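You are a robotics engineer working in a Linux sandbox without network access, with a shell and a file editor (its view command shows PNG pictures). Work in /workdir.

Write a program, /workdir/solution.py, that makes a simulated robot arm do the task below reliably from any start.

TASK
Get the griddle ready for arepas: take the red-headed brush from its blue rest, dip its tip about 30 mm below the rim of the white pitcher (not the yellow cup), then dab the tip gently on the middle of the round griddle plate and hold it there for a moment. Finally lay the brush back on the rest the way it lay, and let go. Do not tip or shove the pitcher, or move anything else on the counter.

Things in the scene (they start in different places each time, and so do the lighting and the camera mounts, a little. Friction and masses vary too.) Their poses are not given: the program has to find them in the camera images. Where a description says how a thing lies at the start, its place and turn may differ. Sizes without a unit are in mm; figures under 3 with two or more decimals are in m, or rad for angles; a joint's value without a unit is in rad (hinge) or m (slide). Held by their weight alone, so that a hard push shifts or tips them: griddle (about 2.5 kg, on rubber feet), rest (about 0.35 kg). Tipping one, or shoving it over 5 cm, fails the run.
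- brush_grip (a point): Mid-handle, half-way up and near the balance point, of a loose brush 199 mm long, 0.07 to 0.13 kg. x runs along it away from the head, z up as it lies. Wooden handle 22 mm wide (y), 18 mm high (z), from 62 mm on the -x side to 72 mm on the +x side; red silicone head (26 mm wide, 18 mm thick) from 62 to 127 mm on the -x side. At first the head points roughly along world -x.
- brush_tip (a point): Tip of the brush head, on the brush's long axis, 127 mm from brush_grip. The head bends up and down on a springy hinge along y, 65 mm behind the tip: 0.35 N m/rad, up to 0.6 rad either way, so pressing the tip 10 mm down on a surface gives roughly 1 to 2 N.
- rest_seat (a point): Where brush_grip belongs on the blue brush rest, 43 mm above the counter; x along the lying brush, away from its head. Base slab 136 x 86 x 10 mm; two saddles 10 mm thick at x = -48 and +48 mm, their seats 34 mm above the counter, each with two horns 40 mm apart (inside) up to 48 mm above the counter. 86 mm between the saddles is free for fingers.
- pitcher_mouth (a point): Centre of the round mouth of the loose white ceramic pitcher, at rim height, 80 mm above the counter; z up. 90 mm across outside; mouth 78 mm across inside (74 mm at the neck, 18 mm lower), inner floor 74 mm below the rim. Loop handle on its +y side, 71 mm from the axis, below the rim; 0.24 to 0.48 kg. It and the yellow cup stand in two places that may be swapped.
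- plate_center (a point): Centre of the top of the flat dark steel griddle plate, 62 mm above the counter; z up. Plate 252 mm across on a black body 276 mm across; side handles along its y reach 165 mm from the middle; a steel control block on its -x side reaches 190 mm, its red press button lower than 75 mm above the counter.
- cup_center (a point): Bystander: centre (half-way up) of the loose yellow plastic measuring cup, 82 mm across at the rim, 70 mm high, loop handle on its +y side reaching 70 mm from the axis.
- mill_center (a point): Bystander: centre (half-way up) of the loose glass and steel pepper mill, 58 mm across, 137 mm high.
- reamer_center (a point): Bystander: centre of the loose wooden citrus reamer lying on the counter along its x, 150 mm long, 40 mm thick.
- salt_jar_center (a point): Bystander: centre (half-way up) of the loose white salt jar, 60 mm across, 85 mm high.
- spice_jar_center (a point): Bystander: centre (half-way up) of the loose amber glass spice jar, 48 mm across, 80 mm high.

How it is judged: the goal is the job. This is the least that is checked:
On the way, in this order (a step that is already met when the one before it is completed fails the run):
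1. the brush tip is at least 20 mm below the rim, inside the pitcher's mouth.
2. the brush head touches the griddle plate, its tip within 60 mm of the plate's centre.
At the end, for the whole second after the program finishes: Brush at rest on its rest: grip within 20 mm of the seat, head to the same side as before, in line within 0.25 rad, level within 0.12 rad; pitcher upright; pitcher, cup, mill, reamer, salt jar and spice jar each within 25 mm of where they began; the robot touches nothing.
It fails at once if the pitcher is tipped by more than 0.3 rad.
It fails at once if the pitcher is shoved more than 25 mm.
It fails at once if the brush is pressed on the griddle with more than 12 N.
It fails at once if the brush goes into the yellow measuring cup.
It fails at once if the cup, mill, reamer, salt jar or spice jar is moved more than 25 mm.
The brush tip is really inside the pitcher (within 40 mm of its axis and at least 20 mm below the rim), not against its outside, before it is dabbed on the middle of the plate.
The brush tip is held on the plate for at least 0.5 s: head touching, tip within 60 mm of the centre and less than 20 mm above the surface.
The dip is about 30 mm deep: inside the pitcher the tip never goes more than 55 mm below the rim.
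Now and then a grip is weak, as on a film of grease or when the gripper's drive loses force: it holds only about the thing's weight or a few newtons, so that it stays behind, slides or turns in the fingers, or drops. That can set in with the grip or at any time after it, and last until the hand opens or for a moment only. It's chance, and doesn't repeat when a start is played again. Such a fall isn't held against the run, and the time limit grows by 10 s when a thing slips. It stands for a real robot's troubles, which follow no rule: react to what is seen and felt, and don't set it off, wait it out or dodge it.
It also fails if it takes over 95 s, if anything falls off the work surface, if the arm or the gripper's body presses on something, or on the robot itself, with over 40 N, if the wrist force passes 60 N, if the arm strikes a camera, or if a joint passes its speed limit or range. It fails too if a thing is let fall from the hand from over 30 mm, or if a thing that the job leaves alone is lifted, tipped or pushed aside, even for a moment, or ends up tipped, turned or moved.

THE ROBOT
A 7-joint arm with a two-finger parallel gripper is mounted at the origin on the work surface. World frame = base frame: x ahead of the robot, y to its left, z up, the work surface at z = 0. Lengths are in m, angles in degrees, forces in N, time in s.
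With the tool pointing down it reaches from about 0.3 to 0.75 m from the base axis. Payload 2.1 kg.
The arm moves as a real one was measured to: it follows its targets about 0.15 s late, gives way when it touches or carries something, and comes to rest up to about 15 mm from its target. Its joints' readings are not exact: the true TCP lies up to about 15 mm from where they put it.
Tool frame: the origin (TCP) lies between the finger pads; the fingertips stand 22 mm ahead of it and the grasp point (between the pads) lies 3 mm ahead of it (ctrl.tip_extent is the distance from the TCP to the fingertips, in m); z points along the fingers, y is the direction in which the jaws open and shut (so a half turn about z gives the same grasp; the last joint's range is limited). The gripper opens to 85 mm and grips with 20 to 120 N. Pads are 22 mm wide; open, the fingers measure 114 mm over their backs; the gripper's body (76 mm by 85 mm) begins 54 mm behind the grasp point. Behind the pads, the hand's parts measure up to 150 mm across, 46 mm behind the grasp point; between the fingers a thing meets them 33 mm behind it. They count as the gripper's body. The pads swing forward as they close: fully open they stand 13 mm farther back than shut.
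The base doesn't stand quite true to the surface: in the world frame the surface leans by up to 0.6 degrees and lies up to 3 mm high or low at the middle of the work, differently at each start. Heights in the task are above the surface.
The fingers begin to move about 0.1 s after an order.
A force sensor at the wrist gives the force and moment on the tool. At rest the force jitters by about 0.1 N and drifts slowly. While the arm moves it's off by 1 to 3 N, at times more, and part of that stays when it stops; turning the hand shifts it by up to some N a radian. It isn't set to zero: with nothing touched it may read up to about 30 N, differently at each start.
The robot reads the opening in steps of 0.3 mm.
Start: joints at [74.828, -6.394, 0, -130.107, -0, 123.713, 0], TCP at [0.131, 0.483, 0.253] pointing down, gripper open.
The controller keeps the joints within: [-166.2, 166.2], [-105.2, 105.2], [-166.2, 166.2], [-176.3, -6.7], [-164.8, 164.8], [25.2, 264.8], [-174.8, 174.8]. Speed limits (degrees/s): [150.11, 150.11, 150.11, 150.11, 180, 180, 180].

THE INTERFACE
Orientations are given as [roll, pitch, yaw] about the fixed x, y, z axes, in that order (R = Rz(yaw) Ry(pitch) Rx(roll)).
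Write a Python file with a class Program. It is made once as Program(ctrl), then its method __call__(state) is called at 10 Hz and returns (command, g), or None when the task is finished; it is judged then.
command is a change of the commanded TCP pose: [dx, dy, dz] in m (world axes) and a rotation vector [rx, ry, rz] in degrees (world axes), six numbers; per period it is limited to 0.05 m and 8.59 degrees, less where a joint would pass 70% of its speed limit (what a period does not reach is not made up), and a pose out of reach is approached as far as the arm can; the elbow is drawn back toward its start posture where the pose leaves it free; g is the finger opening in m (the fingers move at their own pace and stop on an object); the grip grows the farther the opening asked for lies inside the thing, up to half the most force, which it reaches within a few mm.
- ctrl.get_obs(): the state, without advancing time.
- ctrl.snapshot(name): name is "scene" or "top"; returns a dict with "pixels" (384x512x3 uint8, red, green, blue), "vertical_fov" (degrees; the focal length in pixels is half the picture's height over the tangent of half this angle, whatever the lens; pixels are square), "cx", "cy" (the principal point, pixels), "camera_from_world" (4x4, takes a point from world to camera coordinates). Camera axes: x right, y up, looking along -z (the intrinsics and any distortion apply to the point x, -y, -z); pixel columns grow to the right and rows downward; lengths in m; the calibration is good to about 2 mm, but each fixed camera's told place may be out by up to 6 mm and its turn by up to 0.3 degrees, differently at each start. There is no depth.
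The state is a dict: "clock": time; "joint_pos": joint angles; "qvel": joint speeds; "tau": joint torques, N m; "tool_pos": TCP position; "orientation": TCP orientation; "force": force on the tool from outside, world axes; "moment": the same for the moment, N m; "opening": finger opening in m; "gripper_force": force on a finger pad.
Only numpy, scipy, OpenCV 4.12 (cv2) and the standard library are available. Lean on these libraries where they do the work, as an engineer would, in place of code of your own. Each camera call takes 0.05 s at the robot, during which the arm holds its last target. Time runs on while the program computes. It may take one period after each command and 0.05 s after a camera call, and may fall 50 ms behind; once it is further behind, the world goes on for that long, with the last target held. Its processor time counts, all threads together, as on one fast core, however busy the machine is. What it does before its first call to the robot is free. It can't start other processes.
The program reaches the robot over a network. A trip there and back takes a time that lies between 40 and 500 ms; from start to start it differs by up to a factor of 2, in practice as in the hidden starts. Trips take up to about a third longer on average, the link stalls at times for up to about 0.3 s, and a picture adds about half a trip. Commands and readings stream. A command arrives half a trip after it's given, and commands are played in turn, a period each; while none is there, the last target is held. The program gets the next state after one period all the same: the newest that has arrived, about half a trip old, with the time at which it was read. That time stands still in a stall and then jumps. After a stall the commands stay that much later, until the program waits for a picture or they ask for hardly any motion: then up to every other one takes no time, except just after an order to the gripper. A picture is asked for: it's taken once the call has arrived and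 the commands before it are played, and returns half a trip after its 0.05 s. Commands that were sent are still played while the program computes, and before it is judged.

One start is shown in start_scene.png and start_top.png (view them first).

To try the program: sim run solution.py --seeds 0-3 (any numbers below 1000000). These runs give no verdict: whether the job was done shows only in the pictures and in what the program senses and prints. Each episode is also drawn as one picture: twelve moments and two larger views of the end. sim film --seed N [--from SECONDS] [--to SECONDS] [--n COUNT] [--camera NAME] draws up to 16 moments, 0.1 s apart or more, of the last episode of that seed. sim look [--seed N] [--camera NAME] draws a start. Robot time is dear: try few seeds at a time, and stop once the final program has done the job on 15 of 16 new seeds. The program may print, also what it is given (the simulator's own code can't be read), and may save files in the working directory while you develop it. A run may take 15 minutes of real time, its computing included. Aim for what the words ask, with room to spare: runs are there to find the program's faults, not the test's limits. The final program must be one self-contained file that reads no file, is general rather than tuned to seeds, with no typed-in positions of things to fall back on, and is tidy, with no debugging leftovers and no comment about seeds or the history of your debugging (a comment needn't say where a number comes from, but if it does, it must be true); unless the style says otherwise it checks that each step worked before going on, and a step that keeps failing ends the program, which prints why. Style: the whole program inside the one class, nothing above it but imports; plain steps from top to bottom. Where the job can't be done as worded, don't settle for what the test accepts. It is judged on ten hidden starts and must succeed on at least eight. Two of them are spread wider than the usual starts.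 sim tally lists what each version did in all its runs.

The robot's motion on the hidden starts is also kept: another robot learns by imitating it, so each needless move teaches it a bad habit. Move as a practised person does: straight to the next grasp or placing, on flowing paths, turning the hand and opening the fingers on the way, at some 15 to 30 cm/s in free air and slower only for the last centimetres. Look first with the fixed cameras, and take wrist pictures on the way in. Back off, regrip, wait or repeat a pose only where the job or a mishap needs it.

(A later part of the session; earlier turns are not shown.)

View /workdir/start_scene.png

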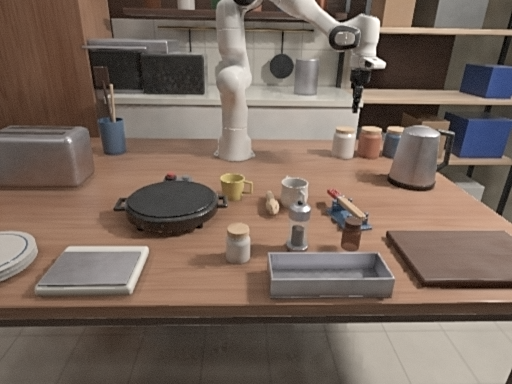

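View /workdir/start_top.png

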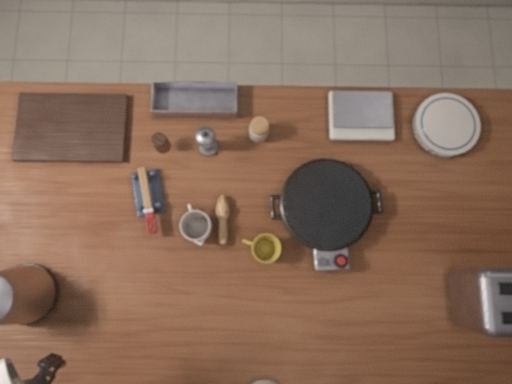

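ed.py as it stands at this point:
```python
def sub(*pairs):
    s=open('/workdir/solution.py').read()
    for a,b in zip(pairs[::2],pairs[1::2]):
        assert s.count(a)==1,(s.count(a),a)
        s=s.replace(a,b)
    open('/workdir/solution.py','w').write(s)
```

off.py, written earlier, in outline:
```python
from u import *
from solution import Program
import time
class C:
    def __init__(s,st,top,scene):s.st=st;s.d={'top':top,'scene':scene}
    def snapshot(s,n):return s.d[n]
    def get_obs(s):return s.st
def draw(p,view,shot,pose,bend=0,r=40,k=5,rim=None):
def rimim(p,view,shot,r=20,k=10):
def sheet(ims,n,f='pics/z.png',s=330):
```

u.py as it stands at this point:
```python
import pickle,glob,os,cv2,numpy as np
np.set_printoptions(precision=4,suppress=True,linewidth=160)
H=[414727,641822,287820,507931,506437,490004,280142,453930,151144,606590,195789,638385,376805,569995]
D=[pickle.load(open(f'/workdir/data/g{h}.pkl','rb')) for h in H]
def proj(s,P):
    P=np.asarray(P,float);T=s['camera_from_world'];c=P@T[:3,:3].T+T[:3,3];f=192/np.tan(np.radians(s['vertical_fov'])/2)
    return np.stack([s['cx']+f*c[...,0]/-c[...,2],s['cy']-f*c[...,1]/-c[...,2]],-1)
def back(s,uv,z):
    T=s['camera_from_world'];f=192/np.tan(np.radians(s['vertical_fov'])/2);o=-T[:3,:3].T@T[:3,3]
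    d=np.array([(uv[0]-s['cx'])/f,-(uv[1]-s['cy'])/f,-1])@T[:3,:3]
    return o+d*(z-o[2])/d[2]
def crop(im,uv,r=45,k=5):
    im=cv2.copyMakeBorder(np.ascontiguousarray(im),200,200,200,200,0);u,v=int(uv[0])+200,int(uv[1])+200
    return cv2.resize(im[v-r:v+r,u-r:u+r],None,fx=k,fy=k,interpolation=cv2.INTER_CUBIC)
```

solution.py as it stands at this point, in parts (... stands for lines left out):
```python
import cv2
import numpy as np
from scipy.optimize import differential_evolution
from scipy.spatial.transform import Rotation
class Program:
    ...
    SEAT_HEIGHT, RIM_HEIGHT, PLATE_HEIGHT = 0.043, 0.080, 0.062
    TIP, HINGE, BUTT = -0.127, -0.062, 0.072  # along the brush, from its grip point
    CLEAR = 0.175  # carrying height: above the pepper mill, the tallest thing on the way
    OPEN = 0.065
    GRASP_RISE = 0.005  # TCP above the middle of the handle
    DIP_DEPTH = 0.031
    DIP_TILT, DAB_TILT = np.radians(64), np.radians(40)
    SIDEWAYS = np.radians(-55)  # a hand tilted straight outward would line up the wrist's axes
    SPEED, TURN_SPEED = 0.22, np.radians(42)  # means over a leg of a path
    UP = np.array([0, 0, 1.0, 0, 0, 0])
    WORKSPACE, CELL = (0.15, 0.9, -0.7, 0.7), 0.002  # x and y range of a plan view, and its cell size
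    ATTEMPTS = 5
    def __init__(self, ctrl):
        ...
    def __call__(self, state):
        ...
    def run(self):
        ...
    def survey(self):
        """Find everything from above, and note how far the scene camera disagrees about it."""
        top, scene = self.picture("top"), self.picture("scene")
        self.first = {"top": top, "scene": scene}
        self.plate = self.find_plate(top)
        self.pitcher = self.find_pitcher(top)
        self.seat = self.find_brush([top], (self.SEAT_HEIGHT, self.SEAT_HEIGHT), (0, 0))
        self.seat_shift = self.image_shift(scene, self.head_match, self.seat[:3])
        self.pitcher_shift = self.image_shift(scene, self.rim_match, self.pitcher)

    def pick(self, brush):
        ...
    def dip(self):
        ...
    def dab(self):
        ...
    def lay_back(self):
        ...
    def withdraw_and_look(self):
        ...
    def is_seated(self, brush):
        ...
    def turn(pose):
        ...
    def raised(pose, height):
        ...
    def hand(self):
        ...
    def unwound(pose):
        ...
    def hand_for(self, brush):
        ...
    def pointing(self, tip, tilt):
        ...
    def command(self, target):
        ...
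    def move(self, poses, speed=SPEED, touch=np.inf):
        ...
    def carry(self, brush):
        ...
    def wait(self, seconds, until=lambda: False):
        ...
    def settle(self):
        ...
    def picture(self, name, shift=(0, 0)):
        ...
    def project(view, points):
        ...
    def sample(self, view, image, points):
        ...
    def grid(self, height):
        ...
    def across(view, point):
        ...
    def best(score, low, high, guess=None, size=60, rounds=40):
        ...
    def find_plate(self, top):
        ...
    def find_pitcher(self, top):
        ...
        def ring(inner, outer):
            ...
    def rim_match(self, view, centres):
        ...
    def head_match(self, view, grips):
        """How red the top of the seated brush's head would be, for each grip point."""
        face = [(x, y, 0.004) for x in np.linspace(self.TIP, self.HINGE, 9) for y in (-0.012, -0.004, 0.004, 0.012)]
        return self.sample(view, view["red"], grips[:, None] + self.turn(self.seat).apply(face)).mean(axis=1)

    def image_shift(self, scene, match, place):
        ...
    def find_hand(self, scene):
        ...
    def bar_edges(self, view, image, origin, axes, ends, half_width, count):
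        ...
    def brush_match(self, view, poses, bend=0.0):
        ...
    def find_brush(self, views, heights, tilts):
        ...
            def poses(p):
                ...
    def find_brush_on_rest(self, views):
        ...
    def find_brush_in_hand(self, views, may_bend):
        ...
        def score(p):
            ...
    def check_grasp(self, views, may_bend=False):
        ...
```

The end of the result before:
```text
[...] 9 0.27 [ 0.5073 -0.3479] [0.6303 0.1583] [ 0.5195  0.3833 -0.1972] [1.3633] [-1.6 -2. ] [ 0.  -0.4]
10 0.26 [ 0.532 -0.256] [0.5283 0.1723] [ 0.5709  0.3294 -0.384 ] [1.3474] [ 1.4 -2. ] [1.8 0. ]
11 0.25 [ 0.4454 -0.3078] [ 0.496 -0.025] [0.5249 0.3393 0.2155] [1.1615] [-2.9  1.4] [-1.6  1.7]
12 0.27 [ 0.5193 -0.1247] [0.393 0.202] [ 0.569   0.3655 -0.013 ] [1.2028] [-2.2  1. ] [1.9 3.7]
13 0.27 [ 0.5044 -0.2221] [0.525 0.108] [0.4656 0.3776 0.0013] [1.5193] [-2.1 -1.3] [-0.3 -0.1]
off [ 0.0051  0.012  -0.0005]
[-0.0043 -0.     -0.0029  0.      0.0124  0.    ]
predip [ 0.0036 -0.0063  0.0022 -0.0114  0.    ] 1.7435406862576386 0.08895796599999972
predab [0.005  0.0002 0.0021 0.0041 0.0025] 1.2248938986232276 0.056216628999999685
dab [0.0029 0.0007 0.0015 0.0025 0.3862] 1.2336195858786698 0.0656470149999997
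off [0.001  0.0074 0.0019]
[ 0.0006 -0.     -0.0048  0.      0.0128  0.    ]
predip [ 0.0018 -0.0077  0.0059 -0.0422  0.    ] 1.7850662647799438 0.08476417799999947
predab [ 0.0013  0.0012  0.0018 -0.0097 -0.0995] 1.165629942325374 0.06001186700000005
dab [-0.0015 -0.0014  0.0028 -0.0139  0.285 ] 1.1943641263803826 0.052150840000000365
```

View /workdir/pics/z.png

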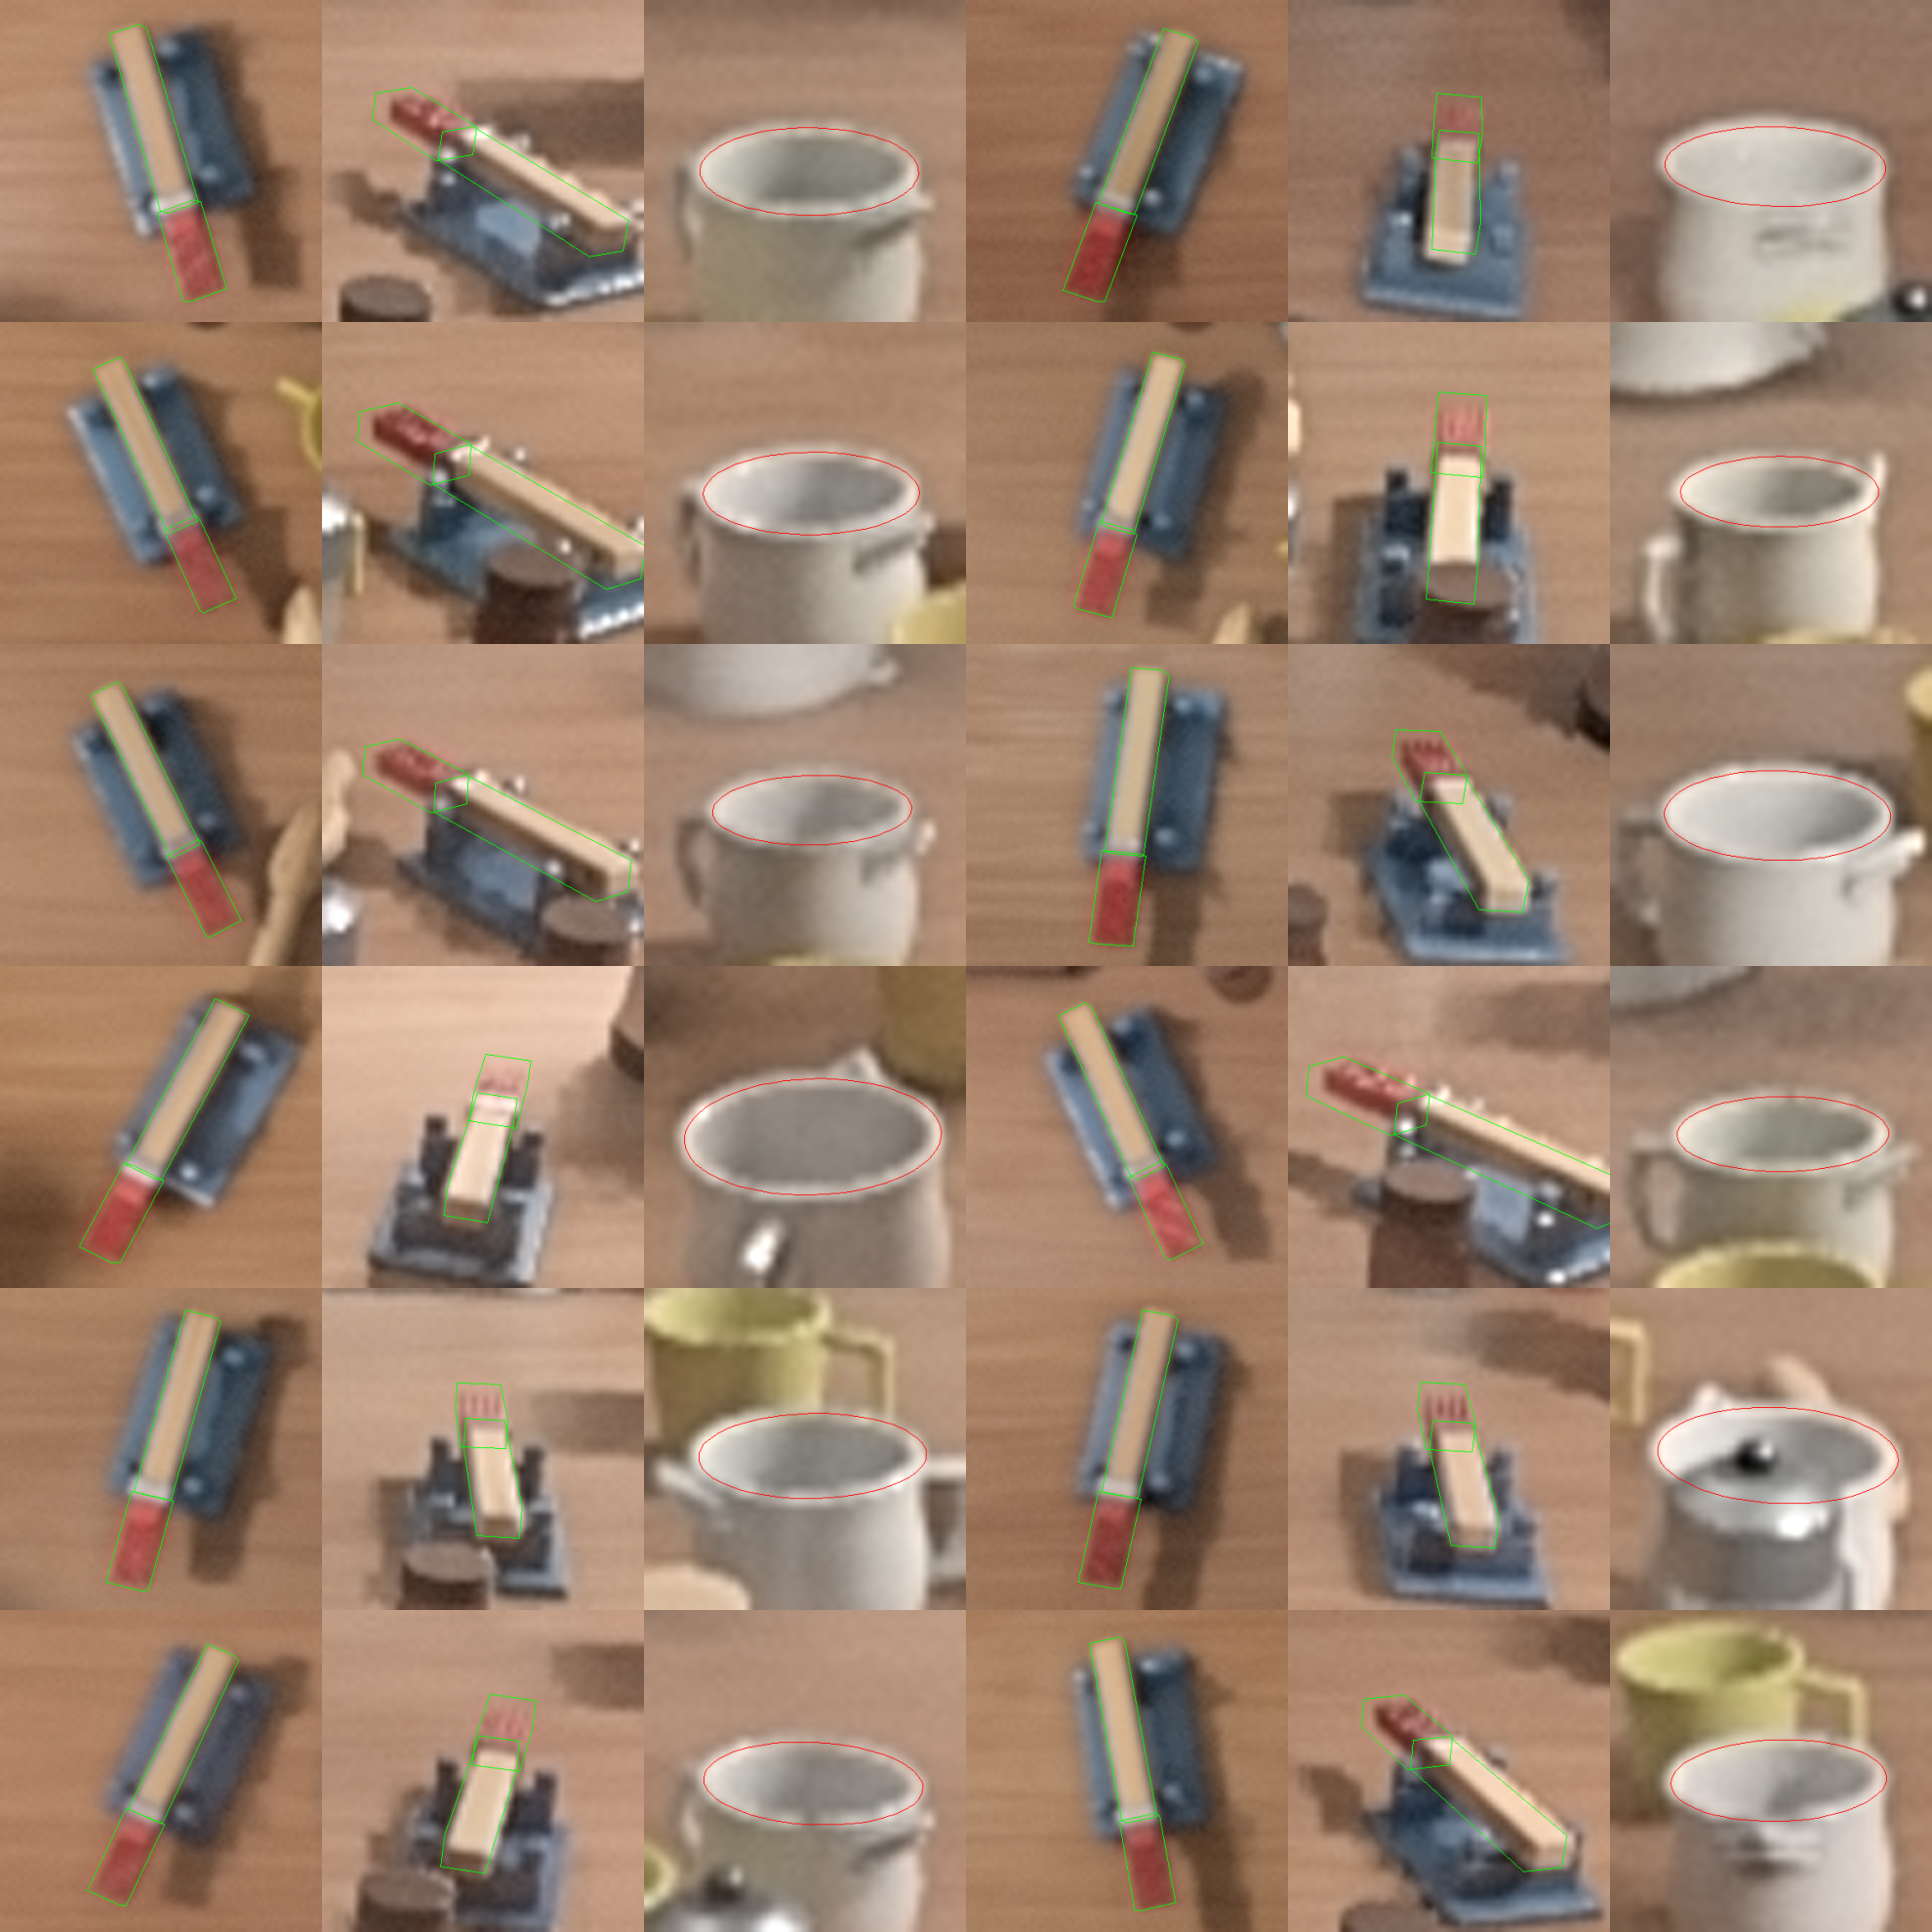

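```bash
cd /workdir; python3 - <<'E'
from ed import sub
sub('''        """How red the top of the seated brush's head would be, for each grip point."""
        face = [(x, y, 0.004) for x in np.linspace(self.TIP, self.HINGE, 9) for y in (-0.012, -0.004, 0.004, 0.012)]
''','''        """How red the seated brush's head would be where the ferrule leaves it in sight, for each grip point."""
        face = [(x, y, 0.005) for x in np.linspace(self.TIP, self.HINGE - 0.012, 9)
                for y in np.linspace(-0.012, 0.012, 4)]
''','''        self.seat_shift = self.image_shift(scene, self.head_match, self.seat[:3])
''','','''self.rim_match, self.pitcher)
''','''self.rim_match, self.pitcher)
        self.seat_shift = 0.65 * self.image_shift(scene, self.head_match, self.seat[:3]) + 0.35 * self.pitcher_shift
''')
E
cat > wrap.py <<'E'

import pickle
np.set_printoptions(precision=3,suppress=True,linewidth=200)
Base=Program
mm=lambda v:(np.asarray(v)*1000).round().astype(int)
class Rec:
    def __init__(s,c,p):s.c=c;s.p=p;s.tip_extent=c.tip_extent;s.shots=[]
    def get_obs(s):return s.c.get_obs()
    def snapshot(s,n):
        d=s.c.snapshot(n);p=s.p;s.shots.append(dict(name=n,tag=p.tag,shot=d,state=p.state,after=s.c.get_obs(),grasp=p.grasp.copy(),offset=p.offset.copy()));return d
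class Program(Base):
    def __init__(s,c):
        s.tag='start';s.log=[];s.n=0;s.fired=0;super().__init__(Rec(c,s))
    def fault(s,out):return out
    def __call__(s,st):
        out=super().__call__(st);s.n+=1;s.log.append((s.tag,st,s.target.copy(),s.fingers,s.holding))
        if out is None:
            h=int(abs(s.ctrl.shots[0]['shot']['camera_from_world'][0][3])*1e7)
            q=np.array([l[1]['joint_pos'] for l in s.log]);gf=[l[1]['gripper_force'] for l in s.log if l[4]] or [0]
            print('id',h,'qmin',q.min(0).round(),'qmax',q.max(0).round(),'gf',round(min(gf)))
            pickle.dump((s.log,s.ctrl.shots),open(f'/workdir/data/r{h}.pkl','wb'));return None
        return s.fault(out)
    def survey(s):
        super().survey();print('seat',s.seat[[0,1,3]],'pit',s.pitcher[:2],'plate',s.plate[:2],s.seat_shift.round(1),s.pitcher_shift.round(1))
    def tipnow(s):
        h=s.hand();b=h.copy();b[:3]+=s.offset+s.turn(h).apply(s.grasp[:3]);b[4]+=s.grasp[4];return b[:3]+s.turn(b).apply([s.TIP,0,0])
    def pick(s,b):
        s.tag='pick';s.n=0;yield from super().pick(b);print(round(s.state['clock'],1),'picked off',mm(s.offset),'grasp',mm(s.grasp),'miss',mm(s.hand()-s.hand_for(b)),s.state['opening'])
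    def dip(s):
        s.tag='dip';s.n=0;yield from super().dip();print(round(s.state['clock'],1),'dipped tip',mm(s.tipnow()-s.pitcher))
    def dab(s):
        s.tag='dab';s.n=0;yield from super().dab();print(round(s.state['clock'],1),'dabbed tip',mm(s.tipnow()-s.plate))
    def lay_back(s):
        s.tag='lay';s.n=0;yield from super().lay_back();print(round(s.state['clock'],1),'laid',mm(s.hand()-s.hand_for(s.seat)),'dF',(s.state['force']-s.log[-15][1]['force']).round(1))
    def withdraw_and_look(s):
        s.tag='look';s.n=0;b=yield from super().withdraw_and_look();print(round(s.state['clock'],1),'brush-seat',mm(s.turn(s.seat).inv().apply((b-s.seat)[:3])),mm((b-s.seat)[3:]));return b
    def find_brush_in_hand(s,*a):
        c,sc=super().find_brush_in_hand(*a);print('   inhand',mm(c),round(sc,2));return c,sc
E
cat solution.py wrap.py > dev.py; sim run dev.py --seeds 0-3
```

```text
seed 0: ran (29.22 s, 0.51 s of it while the program computed)
  peaks (forces smoothed over 0.04 s; joint_speed as a share of its limit): {'wrist_N': 3.64, 'joint_speed': 0.61}
  printed:
    seat [0.503 0.435 0.333] pit [0.53  0.032] plate [ 0.571 -0.371] [-1.4 -3.8] [-0.4 -3.7]
    5.9 picked off [2 7 1] grasp [-1  0 -6  0  9  0] miss [ 0  1  0 -4  0  5] 0.021357
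       inhand [ -4  -1   4 -10   0] 1.73
    11.9 dipped tip [-11   5 -27]
       inhand [ -2   2   0   7 117] 1.17
    16.9 dabbed tip [ 0  2 -2]
    24.9 laid [-2 -2 -1  0 -4 -2] dF [-1.8 -1.6  6.1]
    26.7 brush-seat [-3 -1  7] [-32  13   0]
    Done: dipped, dabbed, and the brush is back on its rest.
    id 414727 qmin [ -16.   -7.  -21. -140.  -94.  123.   -0.] qmax [ 75.  37.  14. -99.   6. 151. 144.] gf 59
seed 1: ran (30.41 s, 1.43 s of it while the program computed)
  peaks (forces smoothed over 0.04 s; joint_speed as a share of its limit): {'wrist_N': 3.35, 'joint_speed': 0.55}
  printed:
    seat [ 0.52   0.394 -0.328] pit [0.533 0.102] plate [ 0.523 -0.156] [-2.2  1.6] [-2.9  2.6]
    6.6 picked off [1 8 7] grasp [ 1  0 -6  0 12  0] miss [ 0  1  0 -5  0 -1] 0.021357
       inhand [  1  -1   9 -39   0] 1.75
    12.1 dipped tip [-12   5 -27]
       inhand [ -4   4  -1  49 114] 1.37
    16.5 dabbed tip [ 3 -4 -7]
    22.3 laid [-3 -3  0 -2 -2 -5] dF [0.8 0.3 2. ]
    27.1 brush-seat [-1 -3  4] [-17  -8   0]
    Done: dipped, dabbed, and the brush is back on its rest.
    id 641822 qmin [  -3.   -6.  -23. -138.  -95.  123.   -0.] qmax [  75.   36.   17. -103.    6.  149.  146.] gf 59
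seed 2: ran (27.58 s, 0.57 s of it while the program computed)
  peaks (forces smoothed over 0.04 s; joint_speed as a share of its limit): {'wrist_N': 3.79, 'joint_speed': 0.71}
  printed:
    seat [0.629 0.277 0.465] pit [0.528 0.056] plate [ 0.563 -0.278] [-0.5  0.5] [0.4 0.5]
    6.4 picked off [2 7 0] grasp [-2  0 -7  0  5  0] miss [ 0  0  0 -1  0  3] 0.021018
       inhand [ -2   4  -1 -30   0] 1.79
    12.1 dipped tip [ -7   5 -27]
       inhand [ -6   2   3  25 139] 1.16
    16.7 dabbed tip [ 3  4 -2]
    23.4 laid [-3 -1 -1 -5 -7  2] dF [-1.7  0.6  4.6]
    25.2 brush-seat [-4  2  6] [-11  38   0]
    Done: dipped, dabbed, and the brush is back on its rest.
    id 287820 qmin [  -9.   -6.  -21. -139.  -94.  122.   -9.] qmax [ 75.  40.  14. -87.   8. 157. 144.] gf 59
seed 3: ran (70.77 s, 0.92 s of it while the program computed)
  peaks (forces smoothed over 0.04 s; joint_speed as a share of its limit): {'wrist_N': 13.79, 'joint_speed': 0.67}
  printed:
    seat [ 0.661  0.243 -0.239] pit [0.417 0.047] plate [ 0.541 -0.324] [0.9 1.6] [1.3 2.1]
    7.1 picked off [0 3 2] grasp [ 1  0 -6  0  5  0] miss [ 0  0  0 -1  0 -1] 0.021018
       inhand [-5 -4  3  7  0] 2.05
    12.8 dipped tip [ -8   2 -27]
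       inhand [  3   2   5 -48 -56] 1.28
       inhand [  0   3   1  39 440] 1.33
    19.3 dabbed tip [  4  -3 -12]
    26.1 laid [-2 -1 -1 -1  1  1] dF [-0.1  0.2  2.3]
    27.9 brush-seat [-5 -1 15] [-17 124   0]
    33.0 picked off [-1  2  4] grasp [ 2  0 -9  0  0  0] miss [ 0 -1  0  3  0  5] 0.02034
    36.0 laid [  0  -3  17   2  14 -12] dF [-2.4  0.   8.4]
    37.8 brush-seat [ 2  1 15] [-32 140   0]
    42.9 picked off [-1  2  4] grasp [ 2  0 -8  0  3  0] miss [ 0 -1  0 13  0  6] 0.02034
    46.2 laid [ -1  -3  18   3  12 -16] dF [-1.6  0.4 11.4]
    48.0 brush-seat [ 0 -1 15] [-16 139   0]
    53.1 picked off [-1  1  4] grasp [ 2  0 -9  0  1  0] miss [ 0 -1  0 13  0  8] 0.02034
    56.4 laid [ -1  -3  18   4  12 -16] dF [-1.2 -0.9 11.3]
    58.1 brush-seat [ 0 -1 15] [-18 139   0]
    63.2 picked off [-1  1  4] grasp [ 2  0 -9  0  2  0] miss [ 0 -1  0 13  0  8] 0.02034
    66.4 laid [ -1  -3  18   4  13 -16] dF [-0.6  0.1  9.8]
    68.2 brush-seat [ 1 -1 15] [-19 135   0]
    Stopped: the job is unfinished after 5 grasps.
    id 507931 qmin [ -14.  -22.  -21. -158.  -91.  115.   -0.] qmax [ 75.  44.  12. -70.   9. 150. 149.] gf 59
seed 0 drawn, picture: /workdir/pics/film_20_0.png
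seed 1 drawn, picture: /workdir/pics/film_20_1.png
seed 2 drawn, picture: /workdir/pics/film_20_2.png
seed 3 drawn, picture: /workdir/pics/film_20_3.png
4 run
```

```bash
cd /workdir; cat > rv.py <<'E'
from off import *
import sys
def load(h):
    log,sh=pickle.load(open(f'data/r{h}.pkl','rb'))
    p=Program(C(sh[0]['state'],sh[0]['shot'],sh[1]['shot']));p.survey();return p,log,sh
def replay(h,tags=('dip','dab','look')):
    p,log,sh=load(h);ims=[]
    for i,s in enumerate(sh):
        if s['name']!='scene' or s['tag'] not in tags:continue
        p.ctrl=C(s['after'],sh[i-1]['shot'],s['shot']);p.state=s['state'];p.grasp=s['grasp'];p.offset=s['offset']
        vs=([p.picture('top')] if sh[i-1]['name']=='top' else [])+[p.picture('scene',p.seat_shift if s['tag']=='look' else p.pitcher_shift)]
        if s['tag']=='look':
            b=p.find_brush_on_rest(vs);bend=0
            if b is None:b=p.seat;print(h,'not on rest')
        else:
            c,sc=p.find_brush_in_hand(vs,s['tag']=='dab');b=p.hand();b[:3]+=p.offset+p.turn(b).apply(p.grasp[:3]+c[:3]);b[4]+=p.grasp[4]+c[3];bend=c[4];print(h,s['tag'],(c*1000).round(),round(sc,2))
        ims+=[draw(p,v,p.ctrl.d[v['name']],b,bend,k=6) for v in vs]
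    return ims
if __name__=='__main__':
    ims=[]
    for h in sys.argv[1:]:
        a=replay(h)[:6];ims+=a+[a[0]*0]*(6-len(a))
    sheet(ims,6,s=320)
E
python3 rv.py 414727 641822 287820 507931
python3 - <<'E'
from u import *
log,sh=pickle.load(open('data/r507931.pkl','rb'))
for s in sh[:8]:print(s['tag'],s['name'],s['state']['clock'],s['after']['clock'],(s['after']['tool_pos']-s['state']['tool_pos'])*1000)
for t,st,c,g,h in log:
    if 10<st['clock']<13.8 or 15<st['clock']<20 or 23.5<st['clock']<28:print(t,round(st['clock'],2),(c[:3]*1000).round(),(st['tool_pos']*1000).round(1),st['force'].round(1),round(st['opening'],3))
E
```

View /workdir/pics/z.png

```text
414727 dip [ -4.  -1.   4. -10.   0.] 1.73
414727 dab [ -2.   2.   0.   7. 117.] 1.17
641822 dip [  1.  -1.   9. -39.   0.] 1.75
641822 dab [ -4.   4.  -1.  49. 114.] 1.37
641822 not on rest
287820 dip [ -2.   4.  -1. -30.   0.] 1.79
287820 dab [ -6.   2.   3.  25. 139.] 1.16
507931 dip [-5. -4.  3.  7.  0.] 2.05
507931 dab [  3.   2.   5. -48. -56.] 1.28
507931 dab [ -0.   3.   1.  39. 440.] 1.33
start top 0.0 0.325 [ 0.0017 -0.0007  0.0015]
start scene 0.0 0.775 [ 0.0044 -0.0003  0.0002]
pick scene 4.7583 5.25 [-0.0974  0.4641 -1.2777]
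dip top 10.2583 10.7583 [ 0.2141 -0.4128  0.83  ]
dip scene 10.2583 11.3 [ 0.2326 -0.4679  0.8905]
dab scene 16.9583 17.5083 [ 0.2124 -0.2866 -0.16  ]
dab scene 18.4833 18.9417 [0.204  0.0094 0.2363]
look top 27.9333 28.4167 [ 0.8447 64.3313 -6.1642]
dip 10.07 [447.  13. 230.] [443.   14.6 223. ] [ 2.4  0.  -1. ] 0.021
dip 10.15 [447.  13. 230.] [444.   14.8 224.2] [ 2.  -0.6 -0.6] 0.021
dip 10.26 [448.  13. 229.] [444.4  14.7 224.7] [ 1.8 -1.1 -0.7] 0.021
dip 11.51 [448.  13. 225.] [444.7  14.2 225.6] [ 1.8 -0.6 -0.8] 0.021
dip 11.61 [449.  13. 218.] [444.7  14.2 225.6] [ 1.8 -0.6 -0.7] 0.021
dip 11.7 [450.  12. 210.] [444.7  14.2 225.6] [ 1.8 -0.7 -0.7] 0.021
dip 11.78 [451.  12. 200.] [444.7  14.2 225.6] [ 1.7 -0.7 -0.8] 0.021
dip 11.9 [452.  11. 191.] [444.7  14.1 225.7] [ 1.9 -0.6 -0.7] 0.021
dip 12.01 [453.  11. 183.] [444.8  13.8 224.9] [ 2.  -0.5 -0.6] 0.021
dip 12.1 [454.  10. 177.] [445.1  13.2 222. ] [ 1.8 -0.7  0.3] 0.021
dip 12.16 [455.  10. 173.] [445.3  12.7 218.6] [ 2.1 -0.7 -0. ] 0.021
dip 12.31 [455.  10. 172.] [445.3  11.  206. ] [ 1.4 -0.3 -0.1] 0.021
dip 12.39 [455.  10. 172.] [445.1  10.2 198.4] [ 2.   0.2 -0.3] 0.021
dip 12.51 [455.  10. 172.] [445.1   9.2 188. ] [ 1.7 -0.5 -0.5] 0.021
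dip 12.62 [455.  10. 172.] [446.1   8.9 179.8] [ 2.2 -0.7 -0.9] 0.021
dip 12.72 [455.  10. 172.] [447.5   9.1 173.8] [ 2.   0.1 -0.7] 0.021
dab 12.81 [455.  10. 176.] [448.7   9.5 170.3] [ 1.8 -0.5 -0.6] 0.021
dab 12.91 [455.  10. 188.] [449.8  10.  168.9] [ 2.2 -0.3 -1. ] 0.021
dab 12.99 [455.  10. 207.] [450.4  10.3 169. ] [ 2.  -0.5 -0.6] 0.021
dab 13.11 [455.  10. 229.] [450.6  10.4 169.2] [ 1.9 -0.6 -0.8] 0.021
dab 13.21 [456.   6. 251.] [450.6  10.4 169.2] [ 1.8 -0.4 -0.6] 0.021
dab 13.31 [458.  -2. 270.] [451.1  10.6 169.6] [ 1.2 -0.7 -0.8] 0.021
dab 13.4 [461. -16. 284.] [453.1  11.5 172. ] [ 1.2 -1.  -1.1] 0.021
dab 13.49 [466. -34. 291.] [457.1  13.2 180.2] [ 2.9 -0.1 -2.5] 0.021
dab 13.59 [471. -57. 290.] [461.3  14.5 197.2] [ 1.8 -1.2 -4.3] 0.021
dab 13.71 [477. -83. 288.] [464.8  14.1 225.7] [ 1.4 -0.1 -1.5] 0.021
dab 15.12 [ 558. -421.  217.] [ 527.4 -344.9  272.4] [ 2.9 -0.5  0.2] 0.021
dab 15.21 [ 558. -421.  201.] [ 533.2 -366.3  269.7] [ 0.9 -0.6 -0.5] 0.021
dab 15.32 [ 558. -421.  189.] [ 539.3 -387.5  266.2] [ 1.4 -1.2 -0.3] 0.021
dab 15.4 [ 558. -421.  185.] [ 543.  -400.4  261.4] [ 2.6 -0.  -0.6] 0.021
dab 15.51 [ 558. -421.  185.] [ 546.2 -411.9  248.4] [ 3.1 -1.4  0.5] 0.021
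dab 15.62 [ 558. -421.  184.] [ 548.1 -417.4  227.9] [ 3.  -0.7 -0.4] 0.021
dab 15.72 [ 558. -421.  181.] [ 549.2 -417.8  206.8] [ 2.7 -1.4 -1.1] 0.021
dab 15.8 [ 558. -421.  177.] [ 550.  -416.4  191.5] [ 2.3 -0.6 -2.2] 0.021
dab 15.89 [ 558. -421.  172.] [ 551.1 -415.4  180.8] [ 2.1 -0.7 -2.3] 0.021
dab 16.01 [ 558. -421.  167.] [ 552.5 -416.2  177.6] [ 1.9 -0.8 -1.6] 0.021
dab 16.08 [ 558. -421.  161.] [ 553.3 -417.2  179.1] [ 1.6 -0.5 -1.6] 0.021
dab 16.2 [ 558. -421.  157.] [ 553.9 -417.9  180.1] [ 1.6 -0.7 -0.7] 0.021
dab 16.3 [ 558. -421.  153.] [ 553.7 -418.   179.1] [ 1.7 -0.8  0.2] 0.021
dab 16.41 [ 558. -421.  151.] [ 553.6 -417.8  175.3] [ 1.  -0.9 -0.2] 0.021
dab 16.49 [ 558. -421.  151.] [ 553.4 -417.6  170.5] [ 1.7 -0.7 -0.8] 0.021
dab 16.61 [ 558. -421.  151.] [ 553.1 -417.5  162.9] [ 1.7 -0.6 -0.1] 0.021
dab 16.7 [ 558. -421.  151.] [ 552.8 -417.6  157.4] [ 1.7 -1.3 -0.2] 0.021
dab 16.79 [ 558. -421.  151.] [ 552.6 -417.6  153. ] [ 1.9 -0.3 -1. ] 0.021
dab 16.91 [ 558. -421.  151.] [ 552.4 -417.6  149.3] [ 1.7 -0.1 -0.4] 0.021
dab 16.96 [ 557. -421.  149.] [ 552.4 -417.6  148.5] [ 1.8 -0.4 -0.1] 0.021
dab 17.69 [ 557. -422.  144.] [ 552.7 -417.9  148.4] [ 1.8 -0.4 -0.3] 0.021
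dab 17.79 [ 556. -422.  139.] [ 552.7 -417.9  148.4] [ 1.8 -0.2 -0.3] 0.021
dab 17.85 [ 556. -422.  137.] [ 552.7 -417.9  148.4] [ 1.9 -0.3 -0.1] 0.021
dab 17.98 [ 556. -422.  137.] [ 552.7 -418.   148.4] [ 1.9 -0.5 -0.1] 0.021
dab 18.05 [ 556. -422.  137.] [ 552.6 -418.2  148.1] [ 1.8 -0.7  0.2] 0.021
dab 18.16 [ 556. -422.  137.] [ 552.4 -419.3  146. ] [ 2.3 -1.8  1.3] 0.021
dab 18.29 [ 556. -422.  137.] [ 551.9 -420.2  140.4] [ 2.2 -0.4  1.8] 0.021
dab 18.37 [ 556. -422.  137.] [ 551.7 -420.1  137.2] [ 1.6 -0.8  1.6] 0.021
dab 18.48 [ 556. -422.  137.] [ 551.7 -419.9  135.2] [ 1.8 -0.7  1.3] 0.021
dab 19.11 [ 556. -422.  137.] [ 551.9 -419.9  135.4] [ 1.6 -0.3  1.3] 0.021
dab 19.23 [ 556. -422.  137.] [ 551.9 -419.9  135.4] [ 1.5 -0.2  1.3] 0.021
lay 19.34 [ 556. -422.  141.] [ 551.9 -419.9  135.4] [ 1.6 -0.3  1.4] 0.021
lay 19.44 [ 556. -422.  153.] [ 551.9 -419.9  135.4] [ 1.6 -0.2  1.5] 0.021
lay 19.54 [ 556. -422.  171.] [ 551.9 -419.9  135.4] [ 1.6 -0.2  1.4] 0.021
lay 19.62 [ 556. -422.  194.] [ 551.9 -419.9  135.4] [ 1.6 -0.3  1.3] 0.021
lay 19.73 [ 556. -420.  217.] [ 551.9 -419.9  135.4] [ 1.5 -0.2  1.3] 0.021
lay 19.83 [ 557. -414.  237.] [ 552.6 -420.2  136.2] [ 1.9 -0.5  1. ] 0.021
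lay 19.95 [ 558. -405.  253.] [ 555.7 -421.6  141.7] [ 0.3 -0.5 -1. ] 0.021
lay 23.52 [663. 239.  83.] [656.5 234.7  79.7] [ 2.3 -0.9 -2.2] 0.021
lay 23.64 [663. 239.  83.] [658.  235.7  76.7] [ 2.3 -0.6 -1.4] 0.021
lay 23.73 [663. 239.  83.] [659.9 236.9  78.7] [ 2.6 -0.4 -0.6] 0.021
lay 23.84 [663. 239.  83.] [661.1 237.5  79.8] [ 2.2 -0.3 -0.6] 0.021
lay 23.94 [663. 239.  81.] [661.1 237.3  79.5] [ 2.3 -0.4 -0.8] 0.021
lay 24.04 [663. 239.  78.] [661.  237.2  79.2] [ 2.4 -0.5 -0.8] 0.021
lay 24.13 [663. 239.  73.] [660.9 237.2  79. ] [ 2.2 -0.5 -1. ] 0.021
lay 24.24 [663. 240.  67.] [660.8 237.2  78.8] [ 2.2 -0.4 -0.8] 0.021
lay 24.32 [662. 240.  61.] [660.9 237.2  78.8] [ 2.3 -0.6 -0.9] 0.021
lay 24.43 [662. 241.  55.] [660.9 237.2  78.6] [ 2.  -0.5 -0.8] 0.021
lay 24.54 [662. 241.  51.] [660.8 237.2  78.3] [ 2.3 -0.6 -0.7] 0.021
lay 24.63 [662. 242.  48.] [660.2 237.2  76.8] [ 2.4 -0.8 -0.3] 0.021
lay 24.74 [662. 242.  48.] [658.2 237.1  71.8] [ 2.5 -1.2 -0.2] 0.021
lay 24.83 [662. 242.  48.] [656.4 237.1  65.7] [ 2.3 -0.5 -1.1] 0.021
lay 24.94 [662. 242.  48.] [655.5 237.6  58.3] [ 2.3 -0.6 -0.7] 0.021
lay 25.03 [662. 242.  48.] [655.7 238.1  53. ] [ 2.9 -0.2 -0.6] 0.021
lay 25.11 [662. 242.  48.] [656.2 238.6  49.7] [ 2.7 -0.1 -1.2] 0.021
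lay 25.25 [662. 242.  48.] [657.3 239.2  46.3] [ 2.7 -0.3 -1.3] 0.021
lay 25.32 [662. 242.  48.] [657.9 239.4  46.1] [ 2.4 -0.5 -0.8] 0.021
lay 25.43 [662. 242.  48.] [658.6 239.6  46.7] [ 2.3 -0.5 -0.7] 0.021
lay 25.55 [662. 242.  45.] [658.8 239.6  46.9] [ 2.3 -0.5 -0.8] 0.021
lay 25.64 [662. 242.  43.] [658.7 239.6  46.8] [ 2.4 -0.6 -1. ] 0.021
lay 25.72 [662. 242.  43.] [658.7 239.6  46.7] [ 2.4 -0.8 -0.8] 0.021
lay 25.84 [662. 242.  43.] [658.7 239.6  46.6] [ 2.4 -0.6 -1. ] 0.021
lay 25.92 [662. 242.  43.] [658.7 239.6  46.6] [ 2.3 -0.5 -0.8] 0.021
lay 26.02 [662. 242.  43.] [658.6 239.5  46.4] [ 2.4 -0.5 -1. ] 0.021
look 26.14 [662. 242.  43.] [658.5 239.5  45.9] [ 2.3 -0.6  1.9] 0.021
look 26.23 [662. 242.  43.] [658.5 239.5  45.9] [ 2.  -0.8  2.6] 0.021
look 26.35 [662. 242.  43.] [658.5 239.5  45.9] [ 1.5 -0.8  3.3] 0.021
look 26.44 [662. 242.  43.] [658.5 239.5  45.9] [ 1.4 -0.8  3.3] 0.021
look 26.53 [662. 242.  43.] [658.5 239.5  45.9] [ 1.6 -0.8  3.5] 0.021
look 26.64 [662. 242.  47.] [658.2 239.4  45.1] [ 2.4 -0.5  0.3] 0.032
look 26.74 [662. 242.  59.] [657.7 239.2  43.7] [ 2.2 -0.7  0. ] 0.047
look 26.8 [662. 242.  78.] [657.5 239.2  43.2] [ 2.5 -0.7 -0. ] 0.056
look 26.94 [662. 242. 101.] [657.7 239.2  43.3] [ 2.5 -0.5  0.1] 0.065
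look 27.03 [662. 244. 125.] [657.9 239.3  43.4] [ 2.5 -0.7  0.2] 0.065
look 27.12 [662. 254. 147.] [658.4 239.5  43.9] [ 2.1 -0.7 -0.2] 0.065
look 27.23 [662. 271. 164.] [661.5 240.8  47.2] [ 2.  -0.3 -1.2] 0.065
look 27.33 [662. 292. 175.] [667.3 243.   56.7] [ 2.2 -0.5 -1.5] 0.065
look 27.43 [662. 315. 178.] [671.7 244.5  75. ] [ 2.2 -0.7 -2. ] 0.065
look 27.54 [662. 336. 178.] [673.4 245.6 103.1] [ 2.9 -1.3 -2.4] 0.065
look 27.64 [662. 351. 178.] [672.3 249.5 131.2] [ 2.6 -1.9  0.3] 0.065
look 27.72 [662. 360. 178.] [670.2 257.1 150.2] [ 2.6 -3.1  3.1] 0.065
look 27.82 [662. 362. 178.] [666.2 275.8 170.4] [ 3.  -1.7  1.5] 0.065
pick 27.93 [661. 357. 178.] [661.1 299.7 181.4] [ 4.1 -0.  -0.3] 0.065
```

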